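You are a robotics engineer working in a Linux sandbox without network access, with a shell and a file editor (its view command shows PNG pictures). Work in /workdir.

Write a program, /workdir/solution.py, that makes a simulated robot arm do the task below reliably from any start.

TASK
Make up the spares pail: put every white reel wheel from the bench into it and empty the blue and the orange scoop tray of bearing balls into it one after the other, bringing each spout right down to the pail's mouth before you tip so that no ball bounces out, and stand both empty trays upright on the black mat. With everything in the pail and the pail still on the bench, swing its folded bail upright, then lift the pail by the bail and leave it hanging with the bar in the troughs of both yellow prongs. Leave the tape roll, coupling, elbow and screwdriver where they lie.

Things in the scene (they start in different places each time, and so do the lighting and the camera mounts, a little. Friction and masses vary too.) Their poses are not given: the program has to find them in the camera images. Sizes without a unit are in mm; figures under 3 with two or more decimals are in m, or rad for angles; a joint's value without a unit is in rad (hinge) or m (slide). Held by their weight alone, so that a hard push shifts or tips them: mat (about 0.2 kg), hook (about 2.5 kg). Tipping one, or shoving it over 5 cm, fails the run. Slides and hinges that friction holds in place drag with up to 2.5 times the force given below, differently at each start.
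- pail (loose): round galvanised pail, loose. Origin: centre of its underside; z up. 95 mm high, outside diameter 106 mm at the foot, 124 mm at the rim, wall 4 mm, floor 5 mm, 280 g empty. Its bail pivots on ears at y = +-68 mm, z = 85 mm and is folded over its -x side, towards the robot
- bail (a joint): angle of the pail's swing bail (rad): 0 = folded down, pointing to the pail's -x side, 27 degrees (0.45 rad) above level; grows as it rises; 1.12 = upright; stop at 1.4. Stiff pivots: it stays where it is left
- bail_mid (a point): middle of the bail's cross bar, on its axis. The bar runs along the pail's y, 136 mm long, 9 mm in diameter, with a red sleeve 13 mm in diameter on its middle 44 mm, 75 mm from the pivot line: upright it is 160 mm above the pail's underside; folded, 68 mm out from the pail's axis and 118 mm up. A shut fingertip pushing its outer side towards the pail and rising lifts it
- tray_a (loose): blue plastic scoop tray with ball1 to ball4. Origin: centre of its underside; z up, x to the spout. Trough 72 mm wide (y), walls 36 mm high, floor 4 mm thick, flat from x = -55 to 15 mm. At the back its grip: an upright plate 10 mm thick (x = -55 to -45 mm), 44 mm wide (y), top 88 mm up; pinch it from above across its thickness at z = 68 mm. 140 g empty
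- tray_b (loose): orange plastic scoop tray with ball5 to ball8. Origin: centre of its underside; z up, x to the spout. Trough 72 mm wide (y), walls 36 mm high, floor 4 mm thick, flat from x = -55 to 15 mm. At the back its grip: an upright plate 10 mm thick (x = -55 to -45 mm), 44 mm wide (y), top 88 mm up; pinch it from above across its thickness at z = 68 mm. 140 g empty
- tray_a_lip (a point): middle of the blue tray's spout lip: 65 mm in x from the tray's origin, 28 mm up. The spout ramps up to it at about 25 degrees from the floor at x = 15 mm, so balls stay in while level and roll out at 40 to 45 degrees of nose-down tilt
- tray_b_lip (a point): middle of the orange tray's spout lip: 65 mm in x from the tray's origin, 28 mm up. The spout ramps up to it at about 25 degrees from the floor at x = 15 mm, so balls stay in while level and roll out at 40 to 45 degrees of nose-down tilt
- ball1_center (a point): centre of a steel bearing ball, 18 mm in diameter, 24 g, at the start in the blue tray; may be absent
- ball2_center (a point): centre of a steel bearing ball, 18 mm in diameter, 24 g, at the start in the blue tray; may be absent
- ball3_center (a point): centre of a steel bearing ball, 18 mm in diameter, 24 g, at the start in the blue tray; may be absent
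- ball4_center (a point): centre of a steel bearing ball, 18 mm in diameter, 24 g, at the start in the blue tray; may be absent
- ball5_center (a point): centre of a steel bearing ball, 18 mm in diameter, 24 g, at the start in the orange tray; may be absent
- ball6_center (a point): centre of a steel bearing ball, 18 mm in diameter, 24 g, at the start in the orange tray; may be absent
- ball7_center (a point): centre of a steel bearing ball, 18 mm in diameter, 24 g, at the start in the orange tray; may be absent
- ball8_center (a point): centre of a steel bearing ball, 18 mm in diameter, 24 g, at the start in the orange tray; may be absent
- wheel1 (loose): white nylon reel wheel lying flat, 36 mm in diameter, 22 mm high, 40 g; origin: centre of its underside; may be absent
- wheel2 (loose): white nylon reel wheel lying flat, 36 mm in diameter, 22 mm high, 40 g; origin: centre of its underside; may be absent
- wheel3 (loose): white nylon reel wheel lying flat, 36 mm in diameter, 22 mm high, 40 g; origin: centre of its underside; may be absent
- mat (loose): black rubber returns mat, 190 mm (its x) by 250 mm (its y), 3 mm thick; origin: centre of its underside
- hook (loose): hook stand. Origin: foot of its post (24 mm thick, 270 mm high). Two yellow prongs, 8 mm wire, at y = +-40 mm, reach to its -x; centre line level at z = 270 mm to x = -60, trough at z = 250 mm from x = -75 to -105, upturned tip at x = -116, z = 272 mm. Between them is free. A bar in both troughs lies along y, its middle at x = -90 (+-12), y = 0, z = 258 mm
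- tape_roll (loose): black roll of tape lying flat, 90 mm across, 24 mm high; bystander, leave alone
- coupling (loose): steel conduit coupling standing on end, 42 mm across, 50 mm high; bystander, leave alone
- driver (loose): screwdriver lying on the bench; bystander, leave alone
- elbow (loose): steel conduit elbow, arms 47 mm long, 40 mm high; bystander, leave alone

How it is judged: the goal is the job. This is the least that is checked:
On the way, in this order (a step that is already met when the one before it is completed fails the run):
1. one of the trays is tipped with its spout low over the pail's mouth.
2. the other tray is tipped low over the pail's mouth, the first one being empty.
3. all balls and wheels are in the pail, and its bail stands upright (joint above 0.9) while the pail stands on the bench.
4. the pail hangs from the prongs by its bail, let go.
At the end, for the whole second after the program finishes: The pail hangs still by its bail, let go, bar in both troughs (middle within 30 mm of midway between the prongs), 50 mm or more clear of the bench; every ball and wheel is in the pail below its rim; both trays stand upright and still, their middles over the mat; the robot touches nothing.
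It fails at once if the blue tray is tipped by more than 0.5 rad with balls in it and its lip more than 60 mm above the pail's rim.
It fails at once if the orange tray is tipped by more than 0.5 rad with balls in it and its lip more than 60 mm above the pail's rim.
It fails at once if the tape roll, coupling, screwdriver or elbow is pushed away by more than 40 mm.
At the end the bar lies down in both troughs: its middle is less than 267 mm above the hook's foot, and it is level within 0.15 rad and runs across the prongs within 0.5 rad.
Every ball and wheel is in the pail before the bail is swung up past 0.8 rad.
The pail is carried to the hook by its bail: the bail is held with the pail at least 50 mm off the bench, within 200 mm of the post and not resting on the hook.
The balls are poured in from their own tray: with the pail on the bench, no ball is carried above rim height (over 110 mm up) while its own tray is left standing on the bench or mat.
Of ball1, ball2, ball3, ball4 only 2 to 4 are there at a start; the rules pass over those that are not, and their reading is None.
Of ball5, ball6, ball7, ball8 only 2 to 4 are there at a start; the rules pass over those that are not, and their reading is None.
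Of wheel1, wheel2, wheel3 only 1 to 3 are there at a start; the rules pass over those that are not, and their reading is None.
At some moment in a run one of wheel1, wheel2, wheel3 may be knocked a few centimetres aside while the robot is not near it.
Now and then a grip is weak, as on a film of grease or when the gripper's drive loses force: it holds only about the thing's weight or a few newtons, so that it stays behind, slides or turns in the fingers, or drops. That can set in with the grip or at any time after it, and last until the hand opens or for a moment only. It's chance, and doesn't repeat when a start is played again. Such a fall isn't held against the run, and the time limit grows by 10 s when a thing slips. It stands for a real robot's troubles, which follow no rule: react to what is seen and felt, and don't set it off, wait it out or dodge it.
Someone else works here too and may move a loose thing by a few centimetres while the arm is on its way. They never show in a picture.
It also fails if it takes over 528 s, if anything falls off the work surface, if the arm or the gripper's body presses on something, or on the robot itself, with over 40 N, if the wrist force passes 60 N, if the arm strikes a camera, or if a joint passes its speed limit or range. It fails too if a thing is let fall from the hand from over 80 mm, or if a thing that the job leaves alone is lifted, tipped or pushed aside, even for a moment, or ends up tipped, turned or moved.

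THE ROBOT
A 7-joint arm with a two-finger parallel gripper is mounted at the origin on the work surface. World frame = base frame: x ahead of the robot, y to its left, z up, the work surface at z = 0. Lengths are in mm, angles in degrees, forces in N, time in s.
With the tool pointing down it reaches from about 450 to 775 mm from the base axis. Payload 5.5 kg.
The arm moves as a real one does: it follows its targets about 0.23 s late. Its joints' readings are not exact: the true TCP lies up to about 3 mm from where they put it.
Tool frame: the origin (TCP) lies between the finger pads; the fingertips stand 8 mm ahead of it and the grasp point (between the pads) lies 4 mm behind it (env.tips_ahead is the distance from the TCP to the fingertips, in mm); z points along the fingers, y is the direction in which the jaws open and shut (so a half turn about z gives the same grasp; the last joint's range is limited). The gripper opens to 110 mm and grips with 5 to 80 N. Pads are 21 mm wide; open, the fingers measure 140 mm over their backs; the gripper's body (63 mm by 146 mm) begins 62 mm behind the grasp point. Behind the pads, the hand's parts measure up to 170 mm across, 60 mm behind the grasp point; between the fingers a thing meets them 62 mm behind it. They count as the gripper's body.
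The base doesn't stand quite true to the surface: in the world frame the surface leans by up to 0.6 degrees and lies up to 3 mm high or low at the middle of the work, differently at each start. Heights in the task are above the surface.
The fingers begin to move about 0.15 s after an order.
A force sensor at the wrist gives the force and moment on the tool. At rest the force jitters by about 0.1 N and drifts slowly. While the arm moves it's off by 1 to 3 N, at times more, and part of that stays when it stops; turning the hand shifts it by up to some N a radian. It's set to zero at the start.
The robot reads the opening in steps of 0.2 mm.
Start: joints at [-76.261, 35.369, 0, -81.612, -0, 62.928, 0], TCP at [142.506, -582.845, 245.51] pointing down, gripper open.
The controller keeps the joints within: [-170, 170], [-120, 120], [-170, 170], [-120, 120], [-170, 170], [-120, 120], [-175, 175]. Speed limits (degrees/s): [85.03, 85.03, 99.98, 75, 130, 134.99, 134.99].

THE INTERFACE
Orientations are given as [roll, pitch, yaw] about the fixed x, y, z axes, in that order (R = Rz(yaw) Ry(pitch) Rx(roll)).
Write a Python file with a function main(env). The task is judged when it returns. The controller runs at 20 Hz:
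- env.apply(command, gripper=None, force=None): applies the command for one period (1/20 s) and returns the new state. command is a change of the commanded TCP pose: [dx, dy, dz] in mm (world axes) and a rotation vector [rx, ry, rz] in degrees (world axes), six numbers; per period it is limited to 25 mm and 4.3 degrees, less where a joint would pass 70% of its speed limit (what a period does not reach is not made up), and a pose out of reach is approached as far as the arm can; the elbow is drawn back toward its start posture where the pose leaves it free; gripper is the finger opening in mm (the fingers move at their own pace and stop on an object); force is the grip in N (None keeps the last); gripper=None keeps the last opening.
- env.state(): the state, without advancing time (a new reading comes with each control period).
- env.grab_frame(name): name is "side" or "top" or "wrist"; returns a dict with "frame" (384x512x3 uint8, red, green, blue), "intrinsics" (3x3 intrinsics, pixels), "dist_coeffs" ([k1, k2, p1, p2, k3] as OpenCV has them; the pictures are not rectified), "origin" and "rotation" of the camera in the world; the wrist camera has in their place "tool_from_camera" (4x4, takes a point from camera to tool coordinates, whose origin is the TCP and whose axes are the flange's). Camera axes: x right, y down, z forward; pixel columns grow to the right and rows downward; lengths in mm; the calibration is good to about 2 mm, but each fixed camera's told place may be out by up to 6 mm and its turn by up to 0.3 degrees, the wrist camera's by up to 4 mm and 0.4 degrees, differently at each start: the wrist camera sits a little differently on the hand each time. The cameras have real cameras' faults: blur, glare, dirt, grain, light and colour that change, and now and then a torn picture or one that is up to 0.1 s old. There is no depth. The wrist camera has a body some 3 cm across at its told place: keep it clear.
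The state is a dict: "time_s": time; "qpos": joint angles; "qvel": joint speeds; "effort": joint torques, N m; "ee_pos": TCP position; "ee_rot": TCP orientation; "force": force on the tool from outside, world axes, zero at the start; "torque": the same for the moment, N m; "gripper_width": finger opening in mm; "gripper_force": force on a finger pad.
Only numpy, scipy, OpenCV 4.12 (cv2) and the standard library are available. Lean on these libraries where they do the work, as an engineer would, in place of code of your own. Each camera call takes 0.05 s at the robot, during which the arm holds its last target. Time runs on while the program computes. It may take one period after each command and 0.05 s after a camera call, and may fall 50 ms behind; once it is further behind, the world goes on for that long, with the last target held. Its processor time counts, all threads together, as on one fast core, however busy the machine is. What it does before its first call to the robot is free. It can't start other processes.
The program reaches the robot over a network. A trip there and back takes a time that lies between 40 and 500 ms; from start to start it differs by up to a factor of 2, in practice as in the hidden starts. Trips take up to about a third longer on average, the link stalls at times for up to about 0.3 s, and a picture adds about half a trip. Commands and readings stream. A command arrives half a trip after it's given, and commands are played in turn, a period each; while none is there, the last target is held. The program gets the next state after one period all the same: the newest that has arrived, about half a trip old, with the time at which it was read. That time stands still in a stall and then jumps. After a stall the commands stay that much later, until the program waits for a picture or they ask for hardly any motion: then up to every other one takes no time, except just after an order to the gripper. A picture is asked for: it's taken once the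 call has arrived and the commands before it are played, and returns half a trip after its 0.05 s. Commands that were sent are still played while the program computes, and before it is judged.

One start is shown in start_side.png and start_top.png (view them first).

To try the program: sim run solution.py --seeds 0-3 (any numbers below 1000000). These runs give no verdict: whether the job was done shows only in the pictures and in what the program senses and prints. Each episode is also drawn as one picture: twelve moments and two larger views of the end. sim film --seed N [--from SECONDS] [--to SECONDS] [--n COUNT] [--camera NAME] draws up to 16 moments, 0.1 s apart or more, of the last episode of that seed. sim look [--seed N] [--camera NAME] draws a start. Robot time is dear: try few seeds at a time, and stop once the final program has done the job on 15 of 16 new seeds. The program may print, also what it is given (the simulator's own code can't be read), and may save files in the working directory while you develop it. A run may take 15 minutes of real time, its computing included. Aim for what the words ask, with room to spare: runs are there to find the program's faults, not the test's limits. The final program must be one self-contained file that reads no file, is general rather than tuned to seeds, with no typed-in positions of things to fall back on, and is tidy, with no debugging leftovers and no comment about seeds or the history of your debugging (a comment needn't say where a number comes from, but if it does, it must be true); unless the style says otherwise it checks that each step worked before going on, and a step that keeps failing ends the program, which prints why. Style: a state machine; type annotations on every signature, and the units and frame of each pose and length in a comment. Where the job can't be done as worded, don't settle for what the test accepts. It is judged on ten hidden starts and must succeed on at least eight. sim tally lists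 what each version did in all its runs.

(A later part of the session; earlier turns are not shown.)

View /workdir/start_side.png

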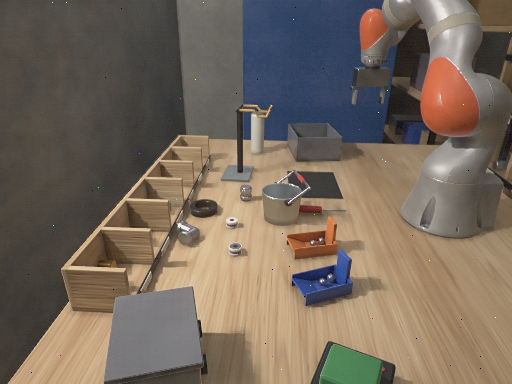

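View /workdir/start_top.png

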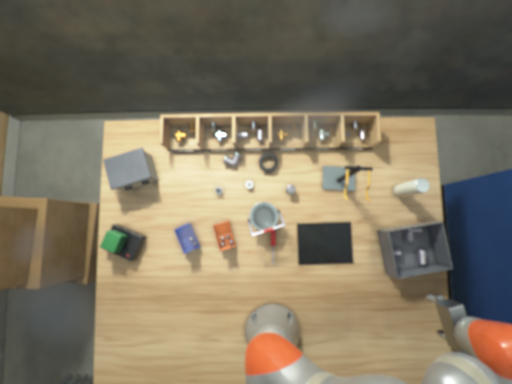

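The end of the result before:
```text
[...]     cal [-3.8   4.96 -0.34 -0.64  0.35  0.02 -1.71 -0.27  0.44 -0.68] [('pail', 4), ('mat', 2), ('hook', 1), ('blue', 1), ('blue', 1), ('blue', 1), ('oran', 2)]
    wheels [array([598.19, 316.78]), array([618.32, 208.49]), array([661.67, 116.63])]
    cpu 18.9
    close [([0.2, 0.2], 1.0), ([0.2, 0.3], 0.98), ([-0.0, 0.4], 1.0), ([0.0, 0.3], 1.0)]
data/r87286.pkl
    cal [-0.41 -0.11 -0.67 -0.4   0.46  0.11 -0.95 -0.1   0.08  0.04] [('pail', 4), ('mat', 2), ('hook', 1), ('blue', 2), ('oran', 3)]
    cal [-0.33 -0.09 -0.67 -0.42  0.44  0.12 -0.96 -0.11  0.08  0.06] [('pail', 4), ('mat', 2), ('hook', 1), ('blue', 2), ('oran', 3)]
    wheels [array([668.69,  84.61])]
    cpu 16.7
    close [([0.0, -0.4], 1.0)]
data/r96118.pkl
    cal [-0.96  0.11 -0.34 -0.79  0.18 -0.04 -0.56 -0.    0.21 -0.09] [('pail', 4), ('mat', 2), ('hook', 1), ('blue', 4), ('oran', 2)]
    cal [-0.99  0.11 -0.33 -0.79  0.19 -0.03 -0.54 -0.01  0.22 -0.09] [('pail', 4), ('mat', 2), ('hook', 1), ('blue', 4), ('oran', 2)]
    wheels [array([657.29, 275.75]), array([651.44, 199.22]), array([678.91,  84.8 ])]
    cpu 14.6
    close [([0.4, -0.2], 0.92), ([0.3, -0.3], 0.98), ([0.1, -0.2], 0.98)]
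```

```bash
cd /workdir; cat p1.py p2.py | grep -v 'dbg(' > solution.py; awk 'length>120{print FILENAME":"NR": "length}' solution.py; wc -l solution.py; sed -n '215,$p' solution.py | head -420
```

```bash
cd /workdir; sed -n '635,$p' solution.py
```

```text
solution.py:494: 121
1276 solution.py
    return lambda x, y: radius - np.hypot(x, y)


def tray_plan(x: Array, y: Array) -> Array:
    return np.minimum(60 - abs(x - 5), 36 - abs(y))


def mat_plan(x: Array, y: Array) -> Array:
    return np.minimum(95 - abs(x), 125 - abs(y))


def hook_plan(x: Array, y: Array) -> Array:
    return np.minimum(55 - abs(x + 63), 5 - abs(abs(y) - 40))


def turns(first: int, last: int, step: int) -> tuple[float, ...]:
    """Angles (rad) from a range given in degrees."""
    return tuple(np.arange(first, last + 1, step) * DEG)


PAIL = Shape("pail", pail_outline, "grey", RIM_Z, 3, disc(RIM_RADIUS), 62, (0.0,))
RIM = replace(PAIL, outline=rim_outline)
WHEEL = Shape("wheel", wheel_outline, "grey", WHEEL_HEIGHT, 2, disc(WHEEL_DIAMETER / 2), 18, (0.0,))
MAT = Shape("mat", Silhouette([MAT_BOX], 15, DARK), "black", 3, 6, mat_plan, 160, turns(-42, 42, 6))
HOOK = Shape("hook", hook_outline, "yellow", 262, 3, hook_plan, 128, turns(-40, 40, 5))
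TRAYS = (Shape("blue tray", Silhouette(TRAY_BOXES, 9, PALE), "blue", 28, 4, tray_plan, 75, turns(-90, 80, 10)),
         Shape("orange tray", Silhouette(TRAY_BOXES, 9, RED), "orange", 28, 4, tray_plan, 75, turns(-90, 80, 10)))


# -------------------------------------------------------------------------------- perception

@dataclass
class Sighting:
    """A thing's place as fitted to a picture."""
    shape: Shape
    values: Array         # x, y, z (mm, bench frame), yaw, pitch, roll, bail angle (rad)
    support: float = 0.0  # share of its visible outline that lies on edges in the picture
    seen: float = 0.0     # share of its outline that is in the picture and not covered

    @property
    def pose(self) -> Pose:
        return make_pose(self.values[:3], *self.values[3:6])

    @property
    def xy(self) -> Array:
        return self.values[:2]

    @property
    def yaw(self) -> float:
        return float(self.values[3])

    @property
    def bail(self) -> float:
        return float(self.values[6])


def standing(shape: Shape, xy: Sequence[float], yaw: float = 0.0, bail: float = 0.0) -> Sighting:
    """A guess that the thing stands on the bench at xy (mm)."""
    return Sighting(shape, np.array([xy[0], xy[1], 0, yaw, 0, 0, bail], float))


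class Calibration:
    """Measured corrections to the wrist camera's mounting and to the bench's plane."""
    # Camera shift (mm) and turn in its own axes; bench height (mm), pitch and roll; focal scale.
    SPREAD = np.array([2.0, 2.0, 2.0, 0.2 * DEG, 0.2 * DEG, 0.2 * DEG, 2.5, 0.4 * DEG, 0.4 * DEG, 0.006])
    WORK_MIDDLE = np.array([600.0, 0.0, 0.0])  # mm, world: middle of the arm's reach straight ahead

    def __init__(self, values: Optional[Array] = None) -> None:
        self.values = np.zeros_like(self.SPREAD) if values is None else values
        self.camera = make_pose(self.values[:3], *self.values[3:6])
        self.zoom = np.diag([1 + self.values[9], 1 + self.values[9], 1])
        self.world_from_bench = (make_pose(self.WORK_MIDDLE + (0, 0, self.values[6]), 0.0, *self.values[7:9])
                                 @ make_pose(-self.WORK_MIDDLE))
        self.bench_from_world = np.linalg.inv(self.world_from_bench)


class View:
    """One wrist picture, rectified and split into channels that shadows hardly change."""

    def __init__(self, shot: dict, tool_in_world: Pose, opening: float, calibration: Calibration) -> None:
        self.intrinsics = np.asarray(shot["intrinsics"], float)
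        self.mount = np.asarray(shot["tool_from_camera"], float)
        self.tool_in_world = tool_in_world
        self.calibrate(calibration)
        image = cv2.undistort(cv2.medianBlur(np.ascontiguousarray(shot["frame"]), 3), self.intrinsics,
                              np.asarray(shot["dist_coeffs"], float))
        image = cv2.GaussianBlur(image.astype(np.float32), (0, 0), 0.8) + 12
        self.free = np.zeros(image.shape[:2], np.uint8)
        self.free[5:-5, 5:-5] = 1
        inner = opening / 2
        self.cover(self.tool, [((-10, inner, -70), (10, inner + 15, 8)),    # fingers and body,
                               ((-10, -inner - 15, -70), (10, -inner, 8)),  # mm, tool frame
                               ((-20, -86, -80), (33, 86, -64))])
        # Colours are taken relative to the wood of the bench, which fills most of any picture.
        warmth = image[..., 1] / image[..., 2]
        wood = (abs(warmth / np.percentile(warmth[self.free > 0], 70) - 1) < 0.04) & (self.free > 0)
        red, green, blue = cv2.split(image / np.median(image[wood], 0))
        # Log ratios tell colours in shade and on shiny steel; differences keep blurred edges in place.
        self.ratios = np.log([blue / green, red / green, 3 / (red + green + blue)])
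        self.whiteness = np.log(image.min(2))
        self.channels = np.stack([self.ratios[0], blue - green, green - blue, red - green,
                                  -(red + green + blue) / 5])

    def calibrate(self, calibration: Calibration) -> None:
        self.tool = calibration.bench_from_world @ self.tool_in_world
        self.camera = self.tool @ self.mount @ calibration.camera
        self.projection = self.intrinsics @ calibration.zoom @ np.linalg.inv(self.camera)[:3]

    def project(self, points: Array) -> Array:
        """Pixels of points given in the bench frame (mm)."""
        rays = points @ self.projection[:, :3].T + self.projection[:, 3]
        return rays[..., :2] / np.maximum(rays[..., 2:], 1.0)

    def mask(self, pose: Pose, boxes: Iterable[Box]) -> Array:
        """1 on the pixels that boxes (mm, in the frame of pose) take up."""
        mask = np.zeros_like(self.free)
        for box in boxes:
            pixels = np.round(self.project(transform(pose, corners(box)))).astype(np.int32)
            cv2.fillConvexPoly(mask, cv2.convexHull(pixels), 1)
        return mask

    def cover(self, pose: Pose, boxes: Iterable[Box]) -> None:
        """Leave out the pixels that boxes (mm, in the frame of pose) cover, with a margin."""
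        self.free[cv2.dilate(self.mask(pose, boxes), np.ones((11, 11), np.uint8)) > 0] = 0

    def paint(self, name: str) -> Array:
        """How surely (0 to 1) each pixel has the named colour."""
        cool, red, dark = self.ratios
        strength = {"grey": lambda: np.minimum(cool / 0.15, (0.55 - cool) / 0.1),
                    "blue": lambda: (cool - 0.35) / 0.15,
                    "orange": lambda: np.minimum((red - 0.12) / 0.12, (0.12 - cool) / 0.06),
                    "red": lambda: np.minimum((red - 0.12) / 0.12, cool / 0.08),
                    "yellow": lambda: np.minimum((-cool - 0.06) / 0.12, (0.35 - red) / 0.1),
                    "not wood": lambda: np.maximum(abs(cool) - 0.05, abs(red) - 0.12) / 0.08,
                    "black": lambda: np.minimum((dark - 0.25) / 0.4, (0.25 - abs(cool - 0.25)) / 0.08)}[name]()
        return np.clip(strength, 0, 1)

    def sample(self, image: Array, pixels: Array) -> Array:
        """Values of an image at a 2-D array of pixels; 0 outside it."""
        return cv2.remap(image.astype(np.float32, copy=False), pixels.astype(np.float32), None, cv2.INTER_LINEAR)

    def outline(self, sighting: Sighting) -> tuple[Outline, Array, Array]:
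        """A thing's outline with its pixels and its outward directions in the picture."""
        pose = sighting.pose
        outline = sighting.shape.outline(transform(np.linalg.inv(pose), self.camera[:3, 3]), sighting.bail)
        pixels = self.project(transform(pose, outline.points))
        return outline, pixels, unit(self.project(transform(pose, outline.points + outline.normals)) - pixels)


class EdgeMatch:
    """The picture's edges next to a thing's outline, sought up to reach pixels away."""
    LEAST_STEP = 0.02  # fall of a channel over two pixels that counts as an edge

    def __init__(self, view: View, sighting: Sighting, reach: int) -> None:
        outline, pixels, self.normals = view.outline(sighting)
        offsets = np.arange(-reach - 2, reach + 3)
        lines = pixels[:, None] + offsets[:, None] * self.normals[:, None]
        profiles = np.zeros(lines.shape[:2])
        for channel in np.unique(outline.channel):
            chosen = outline.channel == channel
            profiles[chosen] = view.sample(view.channels[channel], lines[chosen])
        free = view.sample(view.free, lines) > 0.99
        falls = (profiles[:, :-2] - profiles[:, 2:]) * free[:, :-2] * free[:, 2:]
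        peaks = (falls[:, 1:-1] >= falls[:, :-2]) & (falls[:, 1:-1] > falls[:, 2:])
        best = 1 + np.argmax(peaks * falls[:, 1:-1] / (1 + (offsets[2:-2] / reach) ** 2), 1)
        rows = np.arange(len(best))
        before, at, after = (falls[rows, best + i] for i in (-1, 0, 1))
        shift = offsets[best + 1] + np.clip((after - before) / np.maximum(2 * (2 * at - before - after), 1e-6), -1, 1)
        visible = outline.shown & free[:, reach:reach + 5].all(1)
        self.view, self.edges = view, pixels + shift[:, None] * self.normals
        self.found = visible & peaks[rows, best - 1] & (at > self.LEAST_STEP)
        self.seen = visible.sum() / max(outline.shown.sum(), 1)
        pixels_per_mm = view.intrinsics[0, 0] / np.linalg.norm(transform(sighting.pose, outline.points)
                                                               - view.camera[:3, 3], axis=1)
        self.support = (self.found & (abs(shift) < np.maximum(1.8, 1.3 * pixels_per_mm))).sum() / max(visible.sum(), 1)

    def misses(self, sighting: Sighting) -> Array:
        """Distances (pixels) from the outline of the thing so placed to the edges found."""
        return np.sum((self.view.outline(sighting)[1] - self.edges) * self.normals, 1)[self.found]


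# How far each of a sighting's values may stray from its guess (mm, rad); 0 holds it fixed.
ON_BENCH = np.array([30.0, 30.0, 0, 0.5, 0, 0, 0.5])
NEAR_BENCH = np.array([30.0, 30.0, 5.0, 0.5, 0, 0, 0.5])
HANGING = np.array([10.0, 10.0, 10.0, 0.1, 0.1, 0.1, 0])
HELD_BY_PLATE = np.array([10.0, 10.0, 10.0, 0, 0, 0.1, 0])


def refine(view: View, guess: Sighting, spread: Array = ON_BENCH, reaches: Sequence[int] = (14, 8, 5, 3)) -> Sighting:
    """Fit a thing's outline to the picture, starting from a guess."""
    loose = spread > 0

    def placed(steps: Array) -> Sighting:
        values = guess.values.copy()
        values[loose] += steps * spread[loose]
        return Sighting(guess.shape, values)

    steps = np.zeros(loose.sum())
    for reach in reaches:
        match = EdgeMatch(view, placed(steps), reach)
        steps = least_squares(lambda s: np.r_[match.misses(placed(s)), s], steps, loss="cauchy",
                              f_scale=reach / 3, max_nfev=6).x
    match = EdgeMatch(view, placed(steps), 3)
    return replace(placed(steps), support=match.support, seen=match.seen)


def propose(view: View, shape: Shape, middle: Array, radius: float, count: int) -> list[Sighting]:
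    """The count best places within radius of middle (mm, bench frame) for the thing's plan."""
    cell, band = shape.cell, 10.0  # mm; the band around the plan should lack its colour
    margin = int((shape.radius + band) / cell)
    size = fft.next_fast_len(2 * (int(radius / cell) + margin) + 1, real=True)
    x, y = (np.mgrid[:size, :size] - size // 2) * cell
    pixels = view.project(np.dstack([x + middle[0], y + middle[1], np.full_like(x, shape.height)]))
    free = view.sample(view.free, pixels)
    spectra = fft.rfft2(np.stack([view.sample(view.paint(shape.paint), pixels) * free, free]))
    scores = []
    for yaw in shape.yaws:
        depth = shape.inside(x * np.cos(yaw) + y * np.sin(yaw), y * np.cos(yaw) - x * np.sin(yaw))
        means = []
        for region in ((depth > 0) & (depth < 30), (depth <= 0) & (depth > -band)):
            kernel = fft.rfft2(fft.ifftshift(region / np.float32(region.sum())))
            painted, seen = fft.irfft2(spectra * kernel.conj(), (size, size))
            means.append(painted / np.maximum(seen, 0.05))
        scores.append((means[0] - means[1]) * np.minimum(seen / 0.6, 1))
    score, turn = np.max(scores, 0) * (np.hypot(x, y) <= radius), np.argmax(scores, 0)
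    places = []
    while len(places) < count and score.max() > 0.2:
        best = np.unravel_index(np.argmax(score), score.shape)
        places.append(standing(shape, middle + (x[best], y[best]), shape.yaws[turn[best]]))
        score[np.hypot(x - x[best], y - y[best]) < 28] = 0
    return places


def merit(view: View, sighting: Sighting) -> float:
    """How well a fit explains the picture; only the grip plate tells a tray's back from its front."""
    if sighting.shape not in TRAYS:
        return sighting.support * np.sqrt(sighting.seen)
    covered = (view.mask(sighting.pose, TRAY_BOXES) & view.free) > 0
    return float(np.sum(view.paint(sighting.shape.paint)[covered] - 0.5))


def best_fit(view: View, fits: Iterable[Sighting]) -> Optional[Sighting]:
    good = [fit for fit in fits if fit.support > 0.55 and fit.seen > 0.3]
    return max(good, key=lambda fit: merit(view, fit), default=None)


def variants(view: View, place: Sighting) -> list[Sighting]:
    """Guesses that settle what a plan leaves open: a tray's front, a pail's turn and its bail."""
    if place.shape in TRAYS:
        return [place, standing(place.shape, transform(place.pose, (10, 0, 0)), wrap(place.yaw + np.pi))]
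    if place.shape is not PAIL:
        return [place]
    xy = refine(view, replace(place, shape=RIM)).xy
    yaws, bails = turns(-75, 75, 3), np.arange(0, 1.41, 0.07)
    guesses = [standing(PAIL, xy, yaw, bail) for yaw, bail in product(yaws, bails)]
    along = np.outer(np.linspace(-60, 60, 21), (0, 1, 0))  # mm along the bar
    bars = np.concatenate([bar_middle(bail) + along for bail in bails])
    pixels = view.project(np.array([transform(make_pose((*xy, 0), yaw), bars) for yaw in yaws]))
    pixels = pixels.reshape(len(guesses), len(along), 2)
    sleeve = abs(along[:, 1]) < 22
    score = (view.sample(view.paint("red"), pixels) @ np.where(sleeve, 2.0, -1.0)
             + view.sample(view.paint("grey"), pixels).sum(1))
    return [guesses[i] for i in np.argsort(-score)[:2]]


def locate(view: View, shape: Shape, middle: Array, radius: float, spread: Array = ON_BENCH) -> Optional[Sighting]:
    """The thing standing within radius of middle (mm, bench frame), if the picture shows it."""
    fits = [refine(view, guess, spread) for place in propose(view, shape, middle, radius, 3)
            for guess in variants(view, place)]
    return best_fit(view, fits)


def relocate(view: View, last: Sighting, spread: Array = ON_BENCH) -> Optional[Sighting]:
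    """A thing near where it was last seen, allowing for its having been shifted and turned a little."""
    if last.shape is WHEEL:
        return min(locate_wheels(view, last.xy, 90), key=lambda fit: np.linalg.norm(fit.xy - last.xy), default=None)
    fit = refine(view, last, spread, (8, 5, 3))
    if fit.support > 0.75 and fit.seen > 0.3 and np.linalg.norm(fit.xy - last.xy) < 6:
        return fit
    shape = last.shape if last.shape is PAIL else replace(last.shape, yaws=tuple(last.yaw + np.array(turns(-36, 36, 6))))
    places = [replace(place, shape=last.shape) for place in propose(view, shape, last.xy, 80, 2)]
    guesses = [guess for place in places for guess in variants(view, place)
               if last.shape is PAIL or abs(wrap(guess.yaw - last.yaw)) < np.pi / 2]
    if last.shape is PAIL:
        guesses += [standing(PAIL, guess.xy, last.yaw, last.bail) for guess in guesses[::2]]
    return best_fit(view, [fit] + [refine(view, guess, spread) for guess in guesses])


def locate_wheels(view: View, middle: Array, radius: float) -> list[Sighting]:
    """The wheels lying within radius of middle (mm, bench frame): rim, bore and a pale face must all show."""
    grey, face, wheels = view.paint("grey"), ring(12, WHEEL_HEIGHT, 16, PALE).points, []
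    for place in propose(view, WHEEL, middle, radius, 40):
        # Seen at a slant, the lower flange draws the proposal toward the camera.
        slant = (place.xy - view.camera[:2, 3]) / (view.camera[2, 3] - WHEEL_HEIGHT)
        guesses = [standing(WHEEL, place.xy + slant * depth) for depth in (0, 7, 14)]  # mm
        fits = [refine(view, guess, reaches=(6, 3)) for guess in guesses
                if EdgeMatch(view, guess, 6).found.mean() > 0.7]
        fit = max(fits, key=lambda fit: fit.support, default=None)
        if (fit is not None and fit.support > 0.68 and fit.seen > 0.8
                and np.percentile(view.sample(grey, view.project(transform(fit.pose, face))[None]), 15) > 0.4):
            wheels.append(fit)
    return wheels


def ball_contrast(view: View, tray: Sighting) -> float:
    """How far the brightest white spot in a tray's trough stands out, as a steel ball's highlight does."""
    across = view.project(transform(tray.pose, [(0, -BALL_DIAMETER / 2, 13), (0, BALL_DIAMETER / 2, 13)]))
    size = int(np.linalg.norm(across[1] - across[0]) / 2) * 2 + 1  # pixels
    trough = (view.mask(tray.pose, [((-41, -26, 12), (25, 26, 20))]) & view.free) > 0
    lines = (np.ones((1, size)), np.ones((size, 1)), np.eye(size), np.eye(size)[::-1])
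    peaks = [cv2.morphologyEx(view.whiteness, cv2.MORPH_TOPHAT, line.astype(np.uint8)) for line in lines]
    return float(np.min(peaks, 0)[trough].max(initial=0))


def calibrate(tracks: Sequence[Sequence[tuple[View, Sighting]]]) -> Calibration:
    """Fit the camera's mounting and the bench's plane. Each track is one unmoved thing in several views."""
    views = {view for track in tracks for view, _ in track}
    matches = [[EdgeMatch(view, sighting, 3) for view, sighting in track] for track in tracks]
    count = len(Calibration.SPREAD)

    def misses(steps: Array) -> Array:
        calibration = Calibration(steps[:count] * Calibration.SPREAD)
        for view in views:
            view.calibrate(calibration)
        pixels = []
        for track, its_matches, step in zip(tracks, matches, steps[count:].reshape(-1, 4)):
            first = track[0][1]
            placed = standing(first.shape, first.xy + step[:2], first.yaw + step[2] * DEG, first.bail + step[3] * DEG)
            pixels += [match.misses(placed) for match in its_matches]
        return np.r_[0.4 * np.concatenate(pixels), steps[:count], 0.01 * steps[count:]]

    fit = least_squares(misses, np.zeros(count + 4 * len(tracks)), loss="soft_l1", max_nfev=10)
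    return Calibration(fit.x[:count] * Calibration.SPREAD)


# --------------------------------------------------------------------------------------- arm

class StepFailed(Exception):
    """A step did not work; the message says why."""


class Bumped(StepFailed):
    """The hand met something on its way."""


PERIOD = 0.05                                  # s
SHOULDER = np.array([0.0, 0.0, 360.0])         # mm, world
WRIST_BEHIND_TCP, WRIST_NEAREST = 275.5, 414.0  # mm; the elbow's range keeps the wrist off the shoulder


def within_reach(pose: Pose) -> Pose:
    """The tool pose, leant outward about the TCP if the elbow could not fold enough for it."""
    wrist = transform(pose, (0, 0, -WRIST_BEHIND_TCP)) - SHOULDER
    lack = WRIST_NEAREST - np.linalg.norm(wrist)
    if lack <= 0:
        return pose
    leant = pose.copy()
    axis = unit(np.cross((0, 0, 1), wrist))
    leant[:3, :3] = Rotation.from_rotvec(axis * lack / WRIST_BEHIND_TCP).as_matrix() @ pose[:3, :3]
    return leant


def facing(xy: Sequence[float]) -> float:
    """Tool yaw at xy (mm) with the last joint centred, which puts the camera on the far side."""
    return float(np.arctan2(xy[1], xy[0]) + np.pi)


class Arm:
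    """Moves, grips and pictures. Tool poses going in and out are in the bench frame."""
    BUMP_FORCE = 15.0  # N; a change this large during a move means that the hand has met something

    def __init__(self, env: Any) -> None:
        self.env, self.state = env, env.state()
        self.calibration = Calibration()
        self.target = self.measured()              # commanded tool pose, world frame
        self.held_width: Optional[float] = None    # mm; the opening while something is gripped

    def measured(self) -> Pose:
        """Tool pose in the world frame."""
        return make_pose(self.state["ee_pos"], *np.asarray(self.state["ee_rot"])[::-1] * DEG)

    @property
    def pose(self) -> Pose:
        return self.calibration.bench_from_world @ self.target

    @property
    def force(self) -> Array:
        return np.asarray(self.state["force"], float)

    @property
    def opening(self) -> float:
        return float(self.state["gripper_width"])

    def tick(self, target: Optional[Pose] = None, **gripper: float) -> None:
        """Play one period toward target (world frame), watching the grip."""
        target = self.target if target is None else target
        shift, turn = difference(self.target, target)
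        self.state, self.target = self.env.apply(np.r_[shift, turn / DEG], **gripper), target
        if self.held_width is not None and self.opening < self.held_width - 4:
            self.held_width = None
            raise StepFailed("the thing held has slipped out of the fingers")
        if self.held_width is not None and self.opening > self.held_width + 3:
            self.held_width = self.opening
            raise StepFailed("the thing held has prised the fingers open")

    def wait(self, seconds: float) -> None:
        for _ in range(round(seconds / PERIOD)):
            self.tick()

    def steady_force(self) -> Array:
        """The wrist force (N, world axes) averaged over a few periods."""
        readings = []
        for _ in range(5):
            self.tick()
            readings.append(self.force)
        return np.mean(readings, 0)

    def settle(self, calm: Optional[Array] = None) -> bool:
        """Wait for the arm to arrive. If it stops short, take that place as the target and say so."""
        for _ in range(round(2.5 / PERIOD)):
```

```text
            self.tick()
            self.check_bump(calm)
            shift, turn = difference(self.measured(), self.target)
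            if np.linalg.norm(shift) < 0.4 and np.linalg.norm(turn) < 0.1 * DEG:
                return True
        self.target = self.measured()
        return bool(np.linalg.norm(shift) < 2 and np.linalg.norm(turn) < DEG)

    def check_bump(self, calm: Optional[Array]) -> None:
        """Back off at once if the force (N) has strayed far from its calm value."""
        if calm is not None and np.linalg.norm(self.force - calm) > self.BUMP_FORCE:
            self.glide([self.calibration.bench_from_world @ self.measured()], 150, 30, ramp=PERIOD)
            raise Bumped("the hand bumped into something")

    def glide(self, path: Sequence[Pose], speed: float, spin: float, ramp: float = 0.4,
              calm: Optional[Array] = None) -> None:
        """Stream a path at up to speed (mm/s) and spin (degrees/s), easing in and out over ramp (s)."""
        poses = [self.target] + [within_reach(self.calibration.world_from_bench @ pose) for pose in path]
        legs = [difference(a, b) for a, b in zip(poses, poses[1:])]
        times = np.cumsum([0] + [max(np.linalg.norm(shift) / speed, np.linalg.norm(turn) / (spin * DEG), 1e-6)
                                 for shift, turn in legs])
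        pace = np.convolve(np.ones(int(times[-1] / PERIOD) + 1), np.ones(round(ramp / PERIOD)))
        for place in np.interp(np.cumsum(pace) / pace.sum() * times[-1], times, np.arange(len(poses))):
            leg = min(int(place), len(legs) - 1)
            pose, (shift, turn) = poses[leg].copy(), legs[leg]
            pose[:3, 3] += (place - leg) * shift
            pose[:3, :3] = Rotation.from_rotvec((place - leg) * turn).as_matrix() @ pose[:3, :3]
            self.tick(pose)
            self.check_bump(calm)

    def move(self, *path: Pose, speed: float = 170.0, spin: float = 45.0) -> None:
        """Follow a path of tool poses and come to rest at its end (mm/s, degrees/s)."""
        calm = self.force
        self.glide(path, speed, spin, calm=calm)
        for _ in range(2):
            if self.settle(calm):
                return
            self.glide(path[-1:], min(speed, 60), min(spin, 20), calm=calm)
        raise StepFailed(f"the arm cannot reach {np.round(path[-1][:3, 3])}")

    def travel(self, goal: Pose, clear_z: float, speed: float = 190.0) -> None:
        """Go to a downward tool pose on an arc about the base, crossing at TCP height clear_z (mm) or more."""
        start = self.pose
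        ends = np.array([(np.hypot(*pose[:2, 3]), np.arctan2(pose[1, 3], pose[0, 3]), max(pose[2, 3], clear_z),
                          wrap(yaw_of(pose) - facing(pose[:2, 3]))) for pose in (start, goal)])
        if np.linalg.norm(goal[:2, 3] - start[:2, 3]) < 8 and abs(ends[1, 3] - ends[0, 3]) < 10 * DEG:
            return self.move(goal, speed=speed)
        arc = [pointing_down((r * np.cos(azimuth), r * np.sin(azimuth), z), azimuth + np.pi + twist)
               for r, azimuth, z, twist in np.linspace(*ends, 12)]
        if start[2, 3] < clear_z - 2:
            self.glide(arc[:1], speed, 45, calm=self.force)
        if goal[2, 3] < clear_z - 2:
            self.glide(arc[1:], speed, 55, calm=self.force)
            arc = [goal, goal]
        self.move(*arc[1:], speed=speed, spin=55)

    def open(self, width: float) -> None:
        """Set the fingers to width (mm), letting go of anything held."""
        self.held_width = None
        self.tick(gripper=width)
        for _ in range(round(4 / PERIOD)):
            if abs(self.opening - width) < 1.5:
                return
            self.tick()
        raise StepFailed("the fingers are blocked")

    def grip(self, width: float, force: float) -> None:
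        """Close with force (N) on something that should be width (mm) thick."""
        before, openings = self.opening, []
        self.tick(gripper=0.0, force=force)
        for _ in range(round(4 / PERIOD)):
            self.tick()
            openings.append((self.state["time_s"], self.opening))
            recent = [opening for time, opening in openings if time > openings[-1][0] - 0.35]
            if len(set(openings[-5:])) > 3 and self.opening < before - 2 and np.ptp(recent) < 0.5:
                break
        if abs(self.opening - width) > 3:
            raise StepFailed(f"the fingers stopped at {self.opening:.1f} mm, not at {width:.0f} mm")
        self.held_width = self.opening

    def squeeze(self, force: float) -> None:
        """Change the force (N) of the grip."""
        self.tick(force=force)

    def look(self) -> View:
        """A wrist picture, taken at rest."""
        self.wait(0.15)
        shot = self.env.grab_frame("wrist")
        self.tick()
        return View(shot, self.measured(), self.opening, self.calibration)


# --------------------------------------------------------------------------------------- job

class Step(Enum):
    SURVEY = auto()
    FIND_WHEELS = auto()
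    PICK_WHEEL = auto()
    DROP_WHEEL = auto()
    PICK_TRAY = auto()
    POUR = auto()
    STAND_TRAY = auto()
    CHECK_TRAY = auto()
    RAISE_BAIL = auto()
    LIFT_PAIL = auto()
    CARRY_PAIL = auto()
    HANG_PAIL = auto()
    CHECK_HUNG = auto()
    DONE = auto()


MOST_FAILURES = 4      # per step and thing
CLEAR_Z = 170.0        # mm; TCP height at which the fingers and a held wheel pass over the pail and its bail
TRAY_CLEAR_Z = 220.0   # mm; the same with a tray in the hand
HOOK_CLEAR_Z = 330.0   # mm; TCP height at which the fingers pass over the hook
# Tool poses (mm, bench frame) whose pictures together cover the bench within the arm's reach.
OVERVIEWS = tuple(pointing_down((600, y, 400), np.pi) for y in (-250, 0, 270))
# Closer tool poses (mm, bench frame) for the bench's left half, under other reflections of the lamps.
SWEEP = tuple(pointing_down((x, y, HOOK_CLEAR_Z), np.pi) for x, y in ((640, 40), (570, 200), (590, 360)))
# Tool poses in the frames of the things (mm). The jaws close along the thing's x axis.
TRAY_GRASP = pointing_down((-50, 0, 64), -np.pi / 2)
BAR_GRASP = pointing_down((0, 0, -7), -np.pi / 2)  # from the middle of the bar
WHEEL_GRASP_Z = 13.0
BALL_CONTRAST = 0.25  # a white spot this bright in a tray is taken for a ball
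BAIL_STROKE = 0.6  # rad; the most that the hand leans in one stroke
SLACK_GRIP, FIRM_GRIP, TOUCH_FORCE = 9.0, 75.0, 0.9  # N
# Pouring: nose-down tilt (degrees) and lip height (mm); the side walls' lower corners just clear the rim.
POUR_TILTS, POUR_HEIGHTS = (0, 15, 26, 42, 54), (178, 150, 128, 118, 114)
LIP_SHORT_OF_AXIS = 14.0  # mm
# Places of the bar's middle in the hook's frame (mm): in front of the prongs and above the troughs.
BEFORE_PRONGS, OVER_TROUGHS = np.array([-175.0, 0.0, 296.0]), np.array([-90.0, 0.0, 296.0])


def camera_over(xy: Sequence[float], z: float, yaw: float) -> Pose:
    """Tool pose at TCP height z (mm) from which xy (mm) is seen clear of the fingers."""
    return pointing_down((*xy, z), yaw) @ make_pose((50, 15, 0))


class Job:
    """The state machine: each step checks its own result and returns the step that follows."""

    def __init__(self, env: Any) -> None:
        self.arm = Arm(env)
        self.known: dict[Shape, Sighting] = {}  # latest sighting of each thing but the wheels
        self.wheels: list[Sighting] = []        # wheels still on the bench
        self.wheels_loaded, self.wheels_due = 0, 1
        self.trays: list[Shape] = []            # trays still to be dealt with, the current one first
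        self.poured: set[Shape] = set()
        self.seen_empty = False                 # the current tray looked empty after its pour
        self.view: Optional[View] = None        # the picture last used to observe a thing
        self.grasp = np.eye(4)                  # tool pose in the frame of the thing held

    def run(self) -> None:
        # Each step, with the step from which to start again if it fails.
        steps: dict[Step, tuple[Callable[[], Step], Step]] = {
            Step.SURVEY: (self.survey, Step.SURVEY),
            Step.FIND_WHEELS: (self.find_wheels, Step.FIND_WHEELS),
            Step.PICK_WHEEL: (self.pick_wheel, Step.FIND_WHEELS),
            Step.DROP_WHEEL: (self.drop_wheel, Step.FIND_WHEELS),
            Step.PICK_TRAY: (self.pick_tray, Step.PICK_TRAY),
            Step.POUR: (self.pour, Step.PICK_TRAY),
            Step.STAND_TRAY: (self.stand_tray, Step.PICK_TRAY),
            Step.CHECK_TRAY: (self.check_tray, Step.PICK_TRAY),
            Step.RAISE_BAIL: (self.raise_bail, Step.RAISE_BAIL),
            Step.LIFT_PAIL: (self.lift_pail, Step.RAISE_BAIL),
            Step.CARRY_PAIL: (self.carry_pail, Step.RAISE_BAIL),
            Step.HANG_PAIL: (self.hang_pail, Step.CHECK_HUNG),
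            Step.CHECK_HUNG: (self.check_hung, Step.RAISE_BAIL)}
        failures: Counter = Counter()
        step = Step.SURVEY
        while step is not Step.DONE:
            action, restart = steps[step]
            print(f"{self.arm.state['time_s']:6.1f} s  {step.name}")
            try:
                step = action()
            except StepFailed as failure:
                attempt = (step, self.wheels_loaded, len(self.trays))
                failures[attempt] += 1
                print(f"{self.arm.state['time_s']:6.1f} s  {step.name} failed: {failure}")
                try:
                    self.recover(step)
                except StepFailed as trouble:
                    print(f"          while recovering: {trouble}")
                if failures[attempt] >= MOST_FAILURES:
                    print(f"Giving up: {step.name} failed {MOST_FAILURES} times, last because {failure}.")
                    return
                step = restart
        print(f"{self.arm.state['time_s']:6.1f} s  The pail is made up and hangs on the hook.")

    def recover(self, step: Step) -> None:
        """After a failure, set down whatever is still held where it came from, and lift the empty hand."""
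        arm = self.arm
        if step in (Step.PICK_TRAY, Step.POUR, Step.STAND_TRAY, Step.CHECK_TRAY):
            home, clear_z = self.known[self.trays[0]], TRAY_CLEAR_Z
        elif step in (Step.LIFT_PAIL, Step.CARRY_PAIL, Step.HANG_PAIL, Step.CHECK_HUNG):
            home, clear_z = self.known[PAIL], HOOK_CLEAR_Z
        else:
            home, clear_z = (self.wheels[0] if step in (Step.PICK_WHEEL, Step.DROP_WHEEL) else None), CLEAR_Z
        try:
            arm.settle()
            if step is Step.DROP_WHEEL and arm.held_width is None and self.over_pail():
                self.wheels_loaded += 1  # should it have bounced out, the next look at the bench finds it
            if arm.held_width is not None and home is not None:
                if step is Step.HANG_PAIL:
                    self.seat_bar()
                else:
                    far = np.linalg.norm((home.pose @ self.grasp - arm.pose)[:2, 3]) > 20
                    crossing = arm.pose[2, 3] if home.shape is PAIL or not far else clear_z
                    arm.travel(raised(home.pose @ self.grasp, 15), crossing, speed=140)
                    self.set_down(home.pose @ self.grasp)
        finally:
            arm.open(max(arm.opening, 44))
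            x, y, z = arm.pose[:3, 3]
            arm.move(arm.pose @ make_pose((0, 0, -30)), pointing_down((x, y, max(z + 30, clear_z)), yaw_of(arm.pose)),
                     speed=110)

    def over_pail(self) -> bool:
        """Whether the hand is above the pail's mouth, or has only just got there."""
        return bool(np.linalg.norm(self.arm.pose[:2, 3] - self.known[PAIL].xy) < RIM_RADIUS + 30)

    # Looking ------------------------------------------------------------------------------

    def observe(self, last: Sighting, held: Sequence[Box] = (), spread: Array = ON_BENCH) -> Sighting:
        """See a thing anew from where the arm is; held are boxes of what is in the hand, in its frame."""
        for _ in range(3):
            view = self.view = self.arm.look()
            view.cover(view.tool @ np.linalg.inv(self.grasp), held)
            sighting = relocate(view, last, spread)
            if sighting is not None:
                if last.shape is not WHEEL:
                    self.known[last.shape] = sighting
                return sighting
        raise StepFailed(f"the {last.shape.name} is not where it was")

    def line_up(self, last: Sighting, stance: Callable[[Sighting], Pose], clear_z: float,
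                held: Sequence[Box] = ()) -> Sighting:
        """Take up a stance relative to a thing and look, until the thing is seen to have stayed put."""
        for _ in range(4):
            self.arm.travel(stance(last), clear_z)
            before, last = last, self.observe(last, held)
            if np.linalg.norm(stance(last)[:3, 3] - stance(before)[:3, 3]) < 6:
                return last
        raise StepFailed(f"the {last.shape.name} keeps moving")

    def search(self, shape: Shape) -> None:
        """Look for a lost thing over the whole bench."""
        self.arm.open(110)
        for overview in sorted(OVERVIEWS, key=lambda pose: abs(pose[1, 3] - self.arm.pose[1, 3])):
            self.arm.travel(overview, HOOK_CLEAR_Z)
            view = self.arm.look()
            sighting = locate(view, shape, view.camera[:2, 3], 420)
            if sighting is not None and sighting.seen > 0.75 and sighting.support > 0.7:
                self.known[shape] = sighting
                return
        raise StepFailed(f"the {shape.name} is nowhere to be seen standing upright")

    def approach(self, shape: Shape, stance: Callable[[Sighting], Pose], clear_z: float) -> Sighting:
        """Line up on a thing with an empty hand, searching the bench if it is not where it was."""
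        try:
            return self.line_up(self.known[shape], stance, clear_z)
        except StepFailed:
            opening = self.arm.opening
            self.search(shape)
            self.arm.open(opening)
            return self.line_up(self.known[shape], stance, HOOK_CLEAR_Z)

    def tray_in_hand(self) -> tuple[View, Sighting]:
        """See how the tray sits in the fingers, and make sure that it has not slid or turned."""
        shape = self.trays[0]
        for _ in range(3):
            view = self.arm.look()
            expected = view.tool @ np.linalg.inv(self.grasp)
            angles = Rotation.from_matrix(expected[:3, :3]).as_euler("xyz")[::-1]
            fit = refine(view, Sighting(shape, np.r_[expected[:3, 3], angles, 0]), HELD_BY_PLATE)
            shift, turn = difference(fit.pose @ self.grasp, view.tool)
            if fit.support > 0.5 and np.linalg.norm(shift) < 8 and np.linalg.norm(turn) < 9 * DEG:
                return view, fit
        if fit.support > 0.5:
            self.grasp = np.linalg.inv(fit.pose) @ view.tool
        raise StepFailed(f"the {shape.name} has shifted in the fingers")

    def lift_off(self, height: float) -> None:
        """Lift what is held by height (mm), tightening the grip once it is off the bench."""
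< truncated lines 284-353 >
...wn.items()}
        self.trays = sorted(TRAYS, key=lambda tray: np.linalg.norm(self.known[tray].xy - pail))
        self.note_wheels(views)
        return Step.PICK_WHEEL if self.wheels else Step.FIND_WHEELS

    # Wheels -------------------------------------------------------------------------------

    def note_wheels(self, views: Sequence[View]) -> None:
        """List the wheels on the bench, the latest sighting of each, farthest from the pail first."""
        pail, self.wheels = self.known[PAIL].xy, []
        for view in reversed(views):
            for wheel in locate_wheels(view, view.camera[:2, 3], 400):
                if (np.linalg.norm(wheel.xy - pail) > 68 and np.linalg.norm(wheel.xy) < 800
                        and all(np.linalg.norm(wheel.xy - other.xy) > 30 for other in self.wheels)):
                    self.wheels.append(wheel)
        self.wheels.sort(key=lambda wheel: -np.linalg.norm(wheel.xy - pail))

    def find_wheels(self) -> Step:
        """Look over the bench for wheels that are left."""
        self.arm.open(110)
        views = []
        for stance in SWEEP + (OVERVIEWS[::-1] if self.wheels_loaded < self.wheels_due else ()):
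            self.arm.travel(stance, HOOK_CLEAR_Z)
            views.append(self.arm.look())
            if len(views) >= len(SWEEP):
                self.note_wheels(views)
                if self.wheels:
                    return Step.PICK_WHEEL
        if self.wheels_loaded < self.wheels_due:
            raise StepFailed("a wheel is missing: it is neither in the pail nor seen lying flat on the bench")
        return Step.PICK_TRAY

    def wheel_yaw(self, view: View, wheel: Sighting) -> float:
        """The tool yaw that keeps the fingers over bare wood and the hand's body off tall things."""
        pail = self.known[PAIL]
        tall = [transform(pail.pose, ring(RIM_RADIUS + 6, 0, 36, STEEL).points),
                transform(pail.pose, bar_middle(pail.bail) + np.outer(np.linspace(-72, 72, 9), (0, 1, 0)))]
        tall += [transform(self.known[tray].pose, corners(TRAY_BOXES[-1])) for tray in TRAYS]
        fingers = np.array(list(product((-14, 0, 14), (-50, -42, -34, 34, 42, 50), (20,))))  # mm from the wheel
        clutter = view.paint("not wood") * view.free

        def cost(twist: float) -> float:
            frame = make_pose((*wheel.xy, 0), facing(wheel.xy) + twist)
            x, y, _ = transform(np.linalg.inv(frame), np.concatenate(tall)).T
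            body = np.maximum(abs(x) - 32, abs(y) - 85).min()
            in_the_way = view.sample(clutter, view.project(transform(frame, fingers))[None]).mean()
            return 100 * in_the_way - min(body, 20) + 2 * abs(twist)

        return facing(wheel.xy) + min(turns(-90, 90, 10), key=cost)

    def pick_wheel(self) -> Step:
        arm = self.arm
        arm.open(60)
        wheel = self.line_up(self.wheels[0], lambda seen: camera_over(seen.xy, CLEAR_Z, facing(seen.xy)), CLEAR_Z)
        yaw = self.wheel_yaw(self.view, wheel)
        self.grasp = pointing_down((0, 0, WHEEL_GRASP_Z), yaw)
        arm.travel(pointing_down((*wheel.xy, 75), yaw), CLEAR_Z)
        close = self.observe(wheel)
        if np.linalg.norm(close.xy - wheel.xy) > 10:
            self.wheels[0] = close
            arm.move(raised(arm.pose, 90))
            return Step.PICK_WHEEL
        self.wheels[0] = wheel = standing(WHEEL, close.xy)
        arm.move(raised(wheel.pose @ self.grasp, 30), wheel.pose @ self.grasp, speed=50)
        arm.grip(WHEEL_DIAMETER, 50)
        self.wheels_due = max(self.wheels_due, self.wheels_loaded + 1)
        arm.move(pointing_down((*wheel.xy, 140), yaw), speed=120)
        return Step.DROP_WHEEL

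    def drop_wheel(self) -> Step:
        """Let the wheel go inside the pail, as low as the hand's body can come above the bail."""
        arm = self.arm
        turn = (0, 60, -60)[self.wheels_loaded % 3] * DEG  # spreads three wheels over the floor
        out = (20, -20, -20)[self.wheels_loaded % 3]       # mm from the pail's axis

        def spot(pail: Sighting, z: float) -> Pose:
            return pail.pose @ make_pose(yaw=turn) @ pointing_down((out, 0, z), np.pi)

        wheel_box: Box = ((-18, -18, 0), (18, 18, WHEEL_HEIGHT))
        pail = self.line_up(self.known[PAIL], lambda seen: spot(seen, CLEAR_Z) @ make_pose((30, 0, 0)), 140,
                            [wheel_box])
        bail_top = bar_middle(pail.bail)[2] + 7
        arm.move(spot(pail, 150), spot(pail, 120), speed=120)
        arm.move(spot(pail, 60 if turn == 0 else bail_top - 58), speed=70)
        arm.open(43)
        arm.wait(0.3)
        arm.move(spot(pail, CLEAR_Z), speed=130)
        self.wheels_loaded += 1
        del self.wheels[0]
        return Step.PICK_WHEEL if self.wheels else Step.FIND_WHEELS

    # Trays --------------------------------------------------------------------------------

    def pick_tray(self) -> Step:
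        arm, shape = self.arm, self.trays[0]
        arm.open(44)
        self.approach(shape, lambda seen: raised(seen.pose @ TRAY_GRASP, 110) @ make_pose((20, 0, 0)), CLEAR_Z)
        tray = self.line_up(self.known[shape], lambda seen: raised(seen.pose @ TRAY_GRASP, 55), 119)
        grasp = tray.pose @ TRAY_GRASP
        arm.move(raised(grasp, 40), grasp, speed=50)
        arm.grip(PLATE_THICKNESS, 25)
        self.grasp = TRAY_GRASP
        self.lift_off(30)
        self.tray_in_hand()
        return Step.STAND_TRAY if shape in self.poured else Step.POUR

    def tipping(self, pail: Sighting, heading: float, tilt: float, back: float = LIP_SHORT_OF_AXIS) -> Pose:
        """Tool pose that tilts the tray (degrees), its spout toward heading and back (mm) short of the pail's axis."""
        lip = make_pose((-back, 0, np.interp(tilt, POUR_TILTS, POUR_HEIGHTS)), pitch=tilt * DEG)
        return make_pose((*pail.xy, 0), heading) @ lip @ make_pose(-TRAY_LIP) @ self.grasp

    def pour_heading(self, pail: Sighting) -> float:
        """The spout's direction: across the arm, alongside the bail, and with the wrist leaning clear of the hook."""
        azimuth = facing(pail.xy) - np.pi
        first = np.clip(wrap(pail.yaw - azimuth) - 105 * DEG, -115 * DEG, -95 * DEG)
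        prongs = transform(self.known[HOOK].pose, [(x, y, z) for x, z in PRONG_LINE for y in (-40, 40)])
        for heading in azimuth + np.linspace(first, -125 * DEG, 7):
            wrist = transform(self.tipping(pail, heading, POUR_TILTS[-1]), (0, 0, -WRIST_BEHIND_TCP))
            if np.linalg.norm(prongs - wrist, axis=1).min() > 145:
                break
        return float(heading)

    def pour(self) -> Step:
        """Tip the tray about its lip, low over the pail's mouth."""
        arm, shape, pail = self.arm, self.trays[0], self.known[PAIL]
        heading = self.pour_heading(pail)
        arm.travel(self.tipping(pail, heading, 0), TRAY_CLEAR_Z - 8)
        view, tray = self.tray_in_hand()
        view.cover(tray.pose, TRAY_BOXES)
        rim = refine(view, replace(pail, shape=RIM), reaches=(8, 5, 3))
        if rim.support < 0.7 or rim.seen < 0.25 or np.linalg.norm(rim.xy - pail.xy) > 4:
            aside = make_pose((85, 0, -30))  # mm, tool frame: takes the tray out of the camera's way
            pail = self.line_up(pail, lambda seen: self.tipping(seen, heading, 0, -60) @ aside, TRAY_CLEAR_Z - 8,
                                TRAY_BOXES)
            heading = self.pour_heading(pail)
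            arm.move(self.tipping(pail, heading, 0))

        def tilts(first: float, last: float) -> list[Pose]:
            """Tool poses from one tilt to another (degrees)."""
            return [self.tipping(pail, heading, tilt) for tilt in np.linspace(first, last, 14)]

        for steepest in (POUR_TILTS[-1], POUR_TILTS[-1] + 6):
            arm.glide(tilts(0, 22), 90, 20, calm=arm.force)
            arm.move(*tilts(24, steepest), speed=40, spin=9)
            arm.wait(1.0)
            arm.move(*tilts(steepest, 0), speed=110, spin=30)
            self.poured.add(shape)
            self.seen_empty = ball_contrast(*self.tray_in_hand()) < BALL_CONTRAST
            if self.seen_empty:
                break
        return Step.STAND_TRAY  # a spot that stays may be on the lens: CHECK_TRAY looks again from elsewhere

    def mat_place(self, mat: Sighting, across: float) -> Pose:
        """Pose of a tray on the mat, across (mm) along the mat's y, its grip plate as far out as the hook allows."""
        tips = transform(np.linalg.inv(mat.pose) @ self.known[HOOK].pose, [(-120, y, 0) for y in (-40, 40)])
        plate = np.clip(tips[:, 0].min() - 93, 0, 55)
        return mat.pose @ make_pose((plate - 50, across, MAT_BOX[1][2]), np.pi)

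    def mat_gate(self) -> Pose:
        """Tool pose at the mat's near end, from which the hand passes along the mat clear of the hook."""
        gate = self.mat_place(self.known[MAT], 170) @ TRAY_GRASP
        return raised(gate, TRAY_CLEAR_Z - gate[2, 3])

    def stand_tray(self) -> Step:
        arm, shape = self.arm, self.trays[0]
        across = -55.0 if len(self.trays) == len(TRAYS) else 55.0

        def above(mat: Sighting) -> Pose:
            place = self.mat_place(mat, across) @ self.grasp
            return raised(place, TRAY_CLEAR_Z - place[2, 3])

        arm.travel(self.mat_gate(), TRAY_CLEAR_Z, speed=150)
        arm.move(above(self.known[MAT]), speed=150)
        place = self.mat_place(self.observe(self.known[MAT], TRAY_BOXES), across)
        arm.move(above(self.known[MAT]), raised(place @ self.grasp, 40), speed=120)
        self.tray_in_hand()
        self.known[shape] = standing(shape, place[:2, 3], yaw_of(place))
        self.set_down(place @ self.grasp, margin=4)
        arm.open(36)
        arm.move(above(self.known[MAT]), speed=130)
        return Step.CHECK_TRAY

    def check_tray(self) -> Step:
        shape = self.trays[0]
        tray = self.observe(self.known[shape])
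        x, y, _ = transform(np.linalg.inv(self.known[MAT].pose) @ tray.pose, (5, 0, 0))
        if not self.seen_empty and ball_contrast(self.view, tray) > BALL_CONTRAST:
            self.poured.discard(shape)
            raise StepFailed(f"balls are left in the {shape.name}")
        if mat_plan(x, y) < 25:
            raise StepFailed(f"the {shape.name} does not stand on the mat")
        self.arm.move(self.mat_gate())
        del self.trays[0]
        return Step.PICK_TRAY if self.trays else Step.RAISE_BAIL

    # Pail ---------------------------------------------------------------------------------

    @staticmethod
    def on_bar(pail: Sighting) -> Pose:
        """Tool pose that holds the bail's sleeve from above."""
        return pail.pose @ make_pose(bar_middle(pail.bail)) @ BAR_GRASP

    def raise_bail(self) -> Step:
        """Swing the bail up in strokes, the hand turning with it about the pivot line.

        The pads then drive the bail by their moment, and hardly push the pail sideways.
        """
        arm = self.arm
        arm.open(36)
        pail = self.approach(PAIL, lambda seen: camera_over(seen.xy, 230, seen.yaw - np.pi / 2),
                             max(230, arm.pose[2, 3]))
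        for _ in range(5):
            pail = self.line_up(pail, lambda seen: raised(self.on_bar(seen), 55), 0)
            rest = BAIL_UPRIGHT - pail.bail
            if abs(rest) < 0.09:
                return Step.LIFT_PAIL
            grasp, pivot = self.on_bar(pail), pail.pose @ make_pose((0, 0, PIVOT_Z))
            stroke = rest / np.ceil(abs(rest) / BAIL_STROKE)
            arm.move(raised(grasp, 30), grasp, speed=50)
            arm.grip(SLEEVE_DIAMETER, 8)
            arm.move(*(pivot @ make_pose(pitch=turn) @ np.linalg.inv(pivot) @ grasp
                       for turn in np.linspace(0, stroke, 10)), speed=30, spin=18)
            arm.open(36)
            pail = standing(PAIL, pail.xy, pail.yaw, pail.bail + stroke)
            arm.move(arm.pose @ make_pose((0, 0, -35)), raised(self.on_bar(pail), 55), speed=70, spin=35)
        raise StepFailed(f"the bail stays at {pail.bail:.2f} rad")

    def lift_pail(self) -> Step:
        arm = self.arm
        pail = self.known[PAIL]
        grasp = self.on_bar(pail)
        arm.move(raised(grasp, 30), grasp, speed=50)
        empty = arm.steady_force()[2]
        arm.grip(SLEEVE_DIAMETER, 25)
        self.grasp = np.linalg.inv(pail.pose) @ grasp
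        self.lift_off(20)
        weight = empty - arm.steady_force()[2]
        if weight < 1.5:
            raise StepFailed("the pail's weight is not felt on the hand")
        return Step.CARRY_PAIL

    @staticmethod
    def bar_at(hook: Sighting, place: Array) -> Pose:
        """Tool pose that holds the bar's middle at a place (mm) in the hook's frame."""
        return hook.pose @ make_pose(place) @ BAR_GRASP

    def carry_pail(self) -> Step:
        """Bring the pail in front of the prongs, coming from the side so as to pass clear of them."""
        arm, hook = self.arm, self.known[HOOK]
        before = self.bar_at(hook, BEFORE_PRONGS)
        arm.glide([raised(arm.pose, before[2, 3] - arm.pose[2, 3])], 120, 25, calm=arm.force)
        arm.move(self.bar_at(hook, BEFORE_PRONGS + (0, 150, 0)), before, speed=120, spin=25)
        bail_box: Box = ((-8, -72, PIVOT_Z), (8, 72, 167))
        hook = self.line_up(hook, lambda seen: self.bar_at(seen, BEFORE_PRONGS), 0, [bail_box])
        return Step.HANG_PAIL

    def seat_bar(self) -> None:
        """Pass the bar over the prongs' tips and lower it into the troughs."""
        arm, hook = self.arm, self.known[HOOK]
        over = self.bar_at(hook, OVER_TROUGHS)
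        arm.move(raised(arm.pose, over[2, 3] - arm.pose[2, 3]), over, speed=60)
        arm.move(self.bar_at(hook, TROUGH + (0, 0, 16)), speed=50)
        self.set_down(self.bar_at(hook, TROUGH))

    def hang_pail(self) -> Step:
        self.seat_bar()
        self.arm.open(36)
        self.arm.move(raised(self.arm.pose, HOOK_CLEAR_Z - self.arm.pose[2, 3]), speed=70)
        return Step.CHECK_HUNG

    def check_hung(self) -> Step:
        """See the bar lying in both troughs."""
        arm, hook = self.arm, self.known[HOOK]
        arm.travel(self.bar_at(hook, TROUGH + (0, 0, 80)), HOOK_CLEAR_Z - 5)
        arm.wait(2.0)  # for any swinging to die down
        for _ in range(3):
            hook, bail = self.observe(hook), self.known[PAIL].bail
            origins = transform(hook.pose, TROUGH - bar_middle(bail) + np.outer((0, -10, 10), (1, 0, 0)))
            pail = best_fit(self.view, [refine(self.view, Sighting(PAIL, np.r_[origin, hook.yaw, 0, 0, bail]), HANGING)
                                        for origin in origins])
            if pail is not None:
                off = transform(np.linalg.inv(hook.pose) @ pail.pose, bar_middle(bail)) - TROUGH
                if np.all(abs(off) < (16, 25, 9)):
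                    return Step.DONE
        raise StepFailed("the bar is not seen lying in both troughs")


def main(env: Any) -> None:
    cv2.setNumThreads(1)
    Job(env).run()
```

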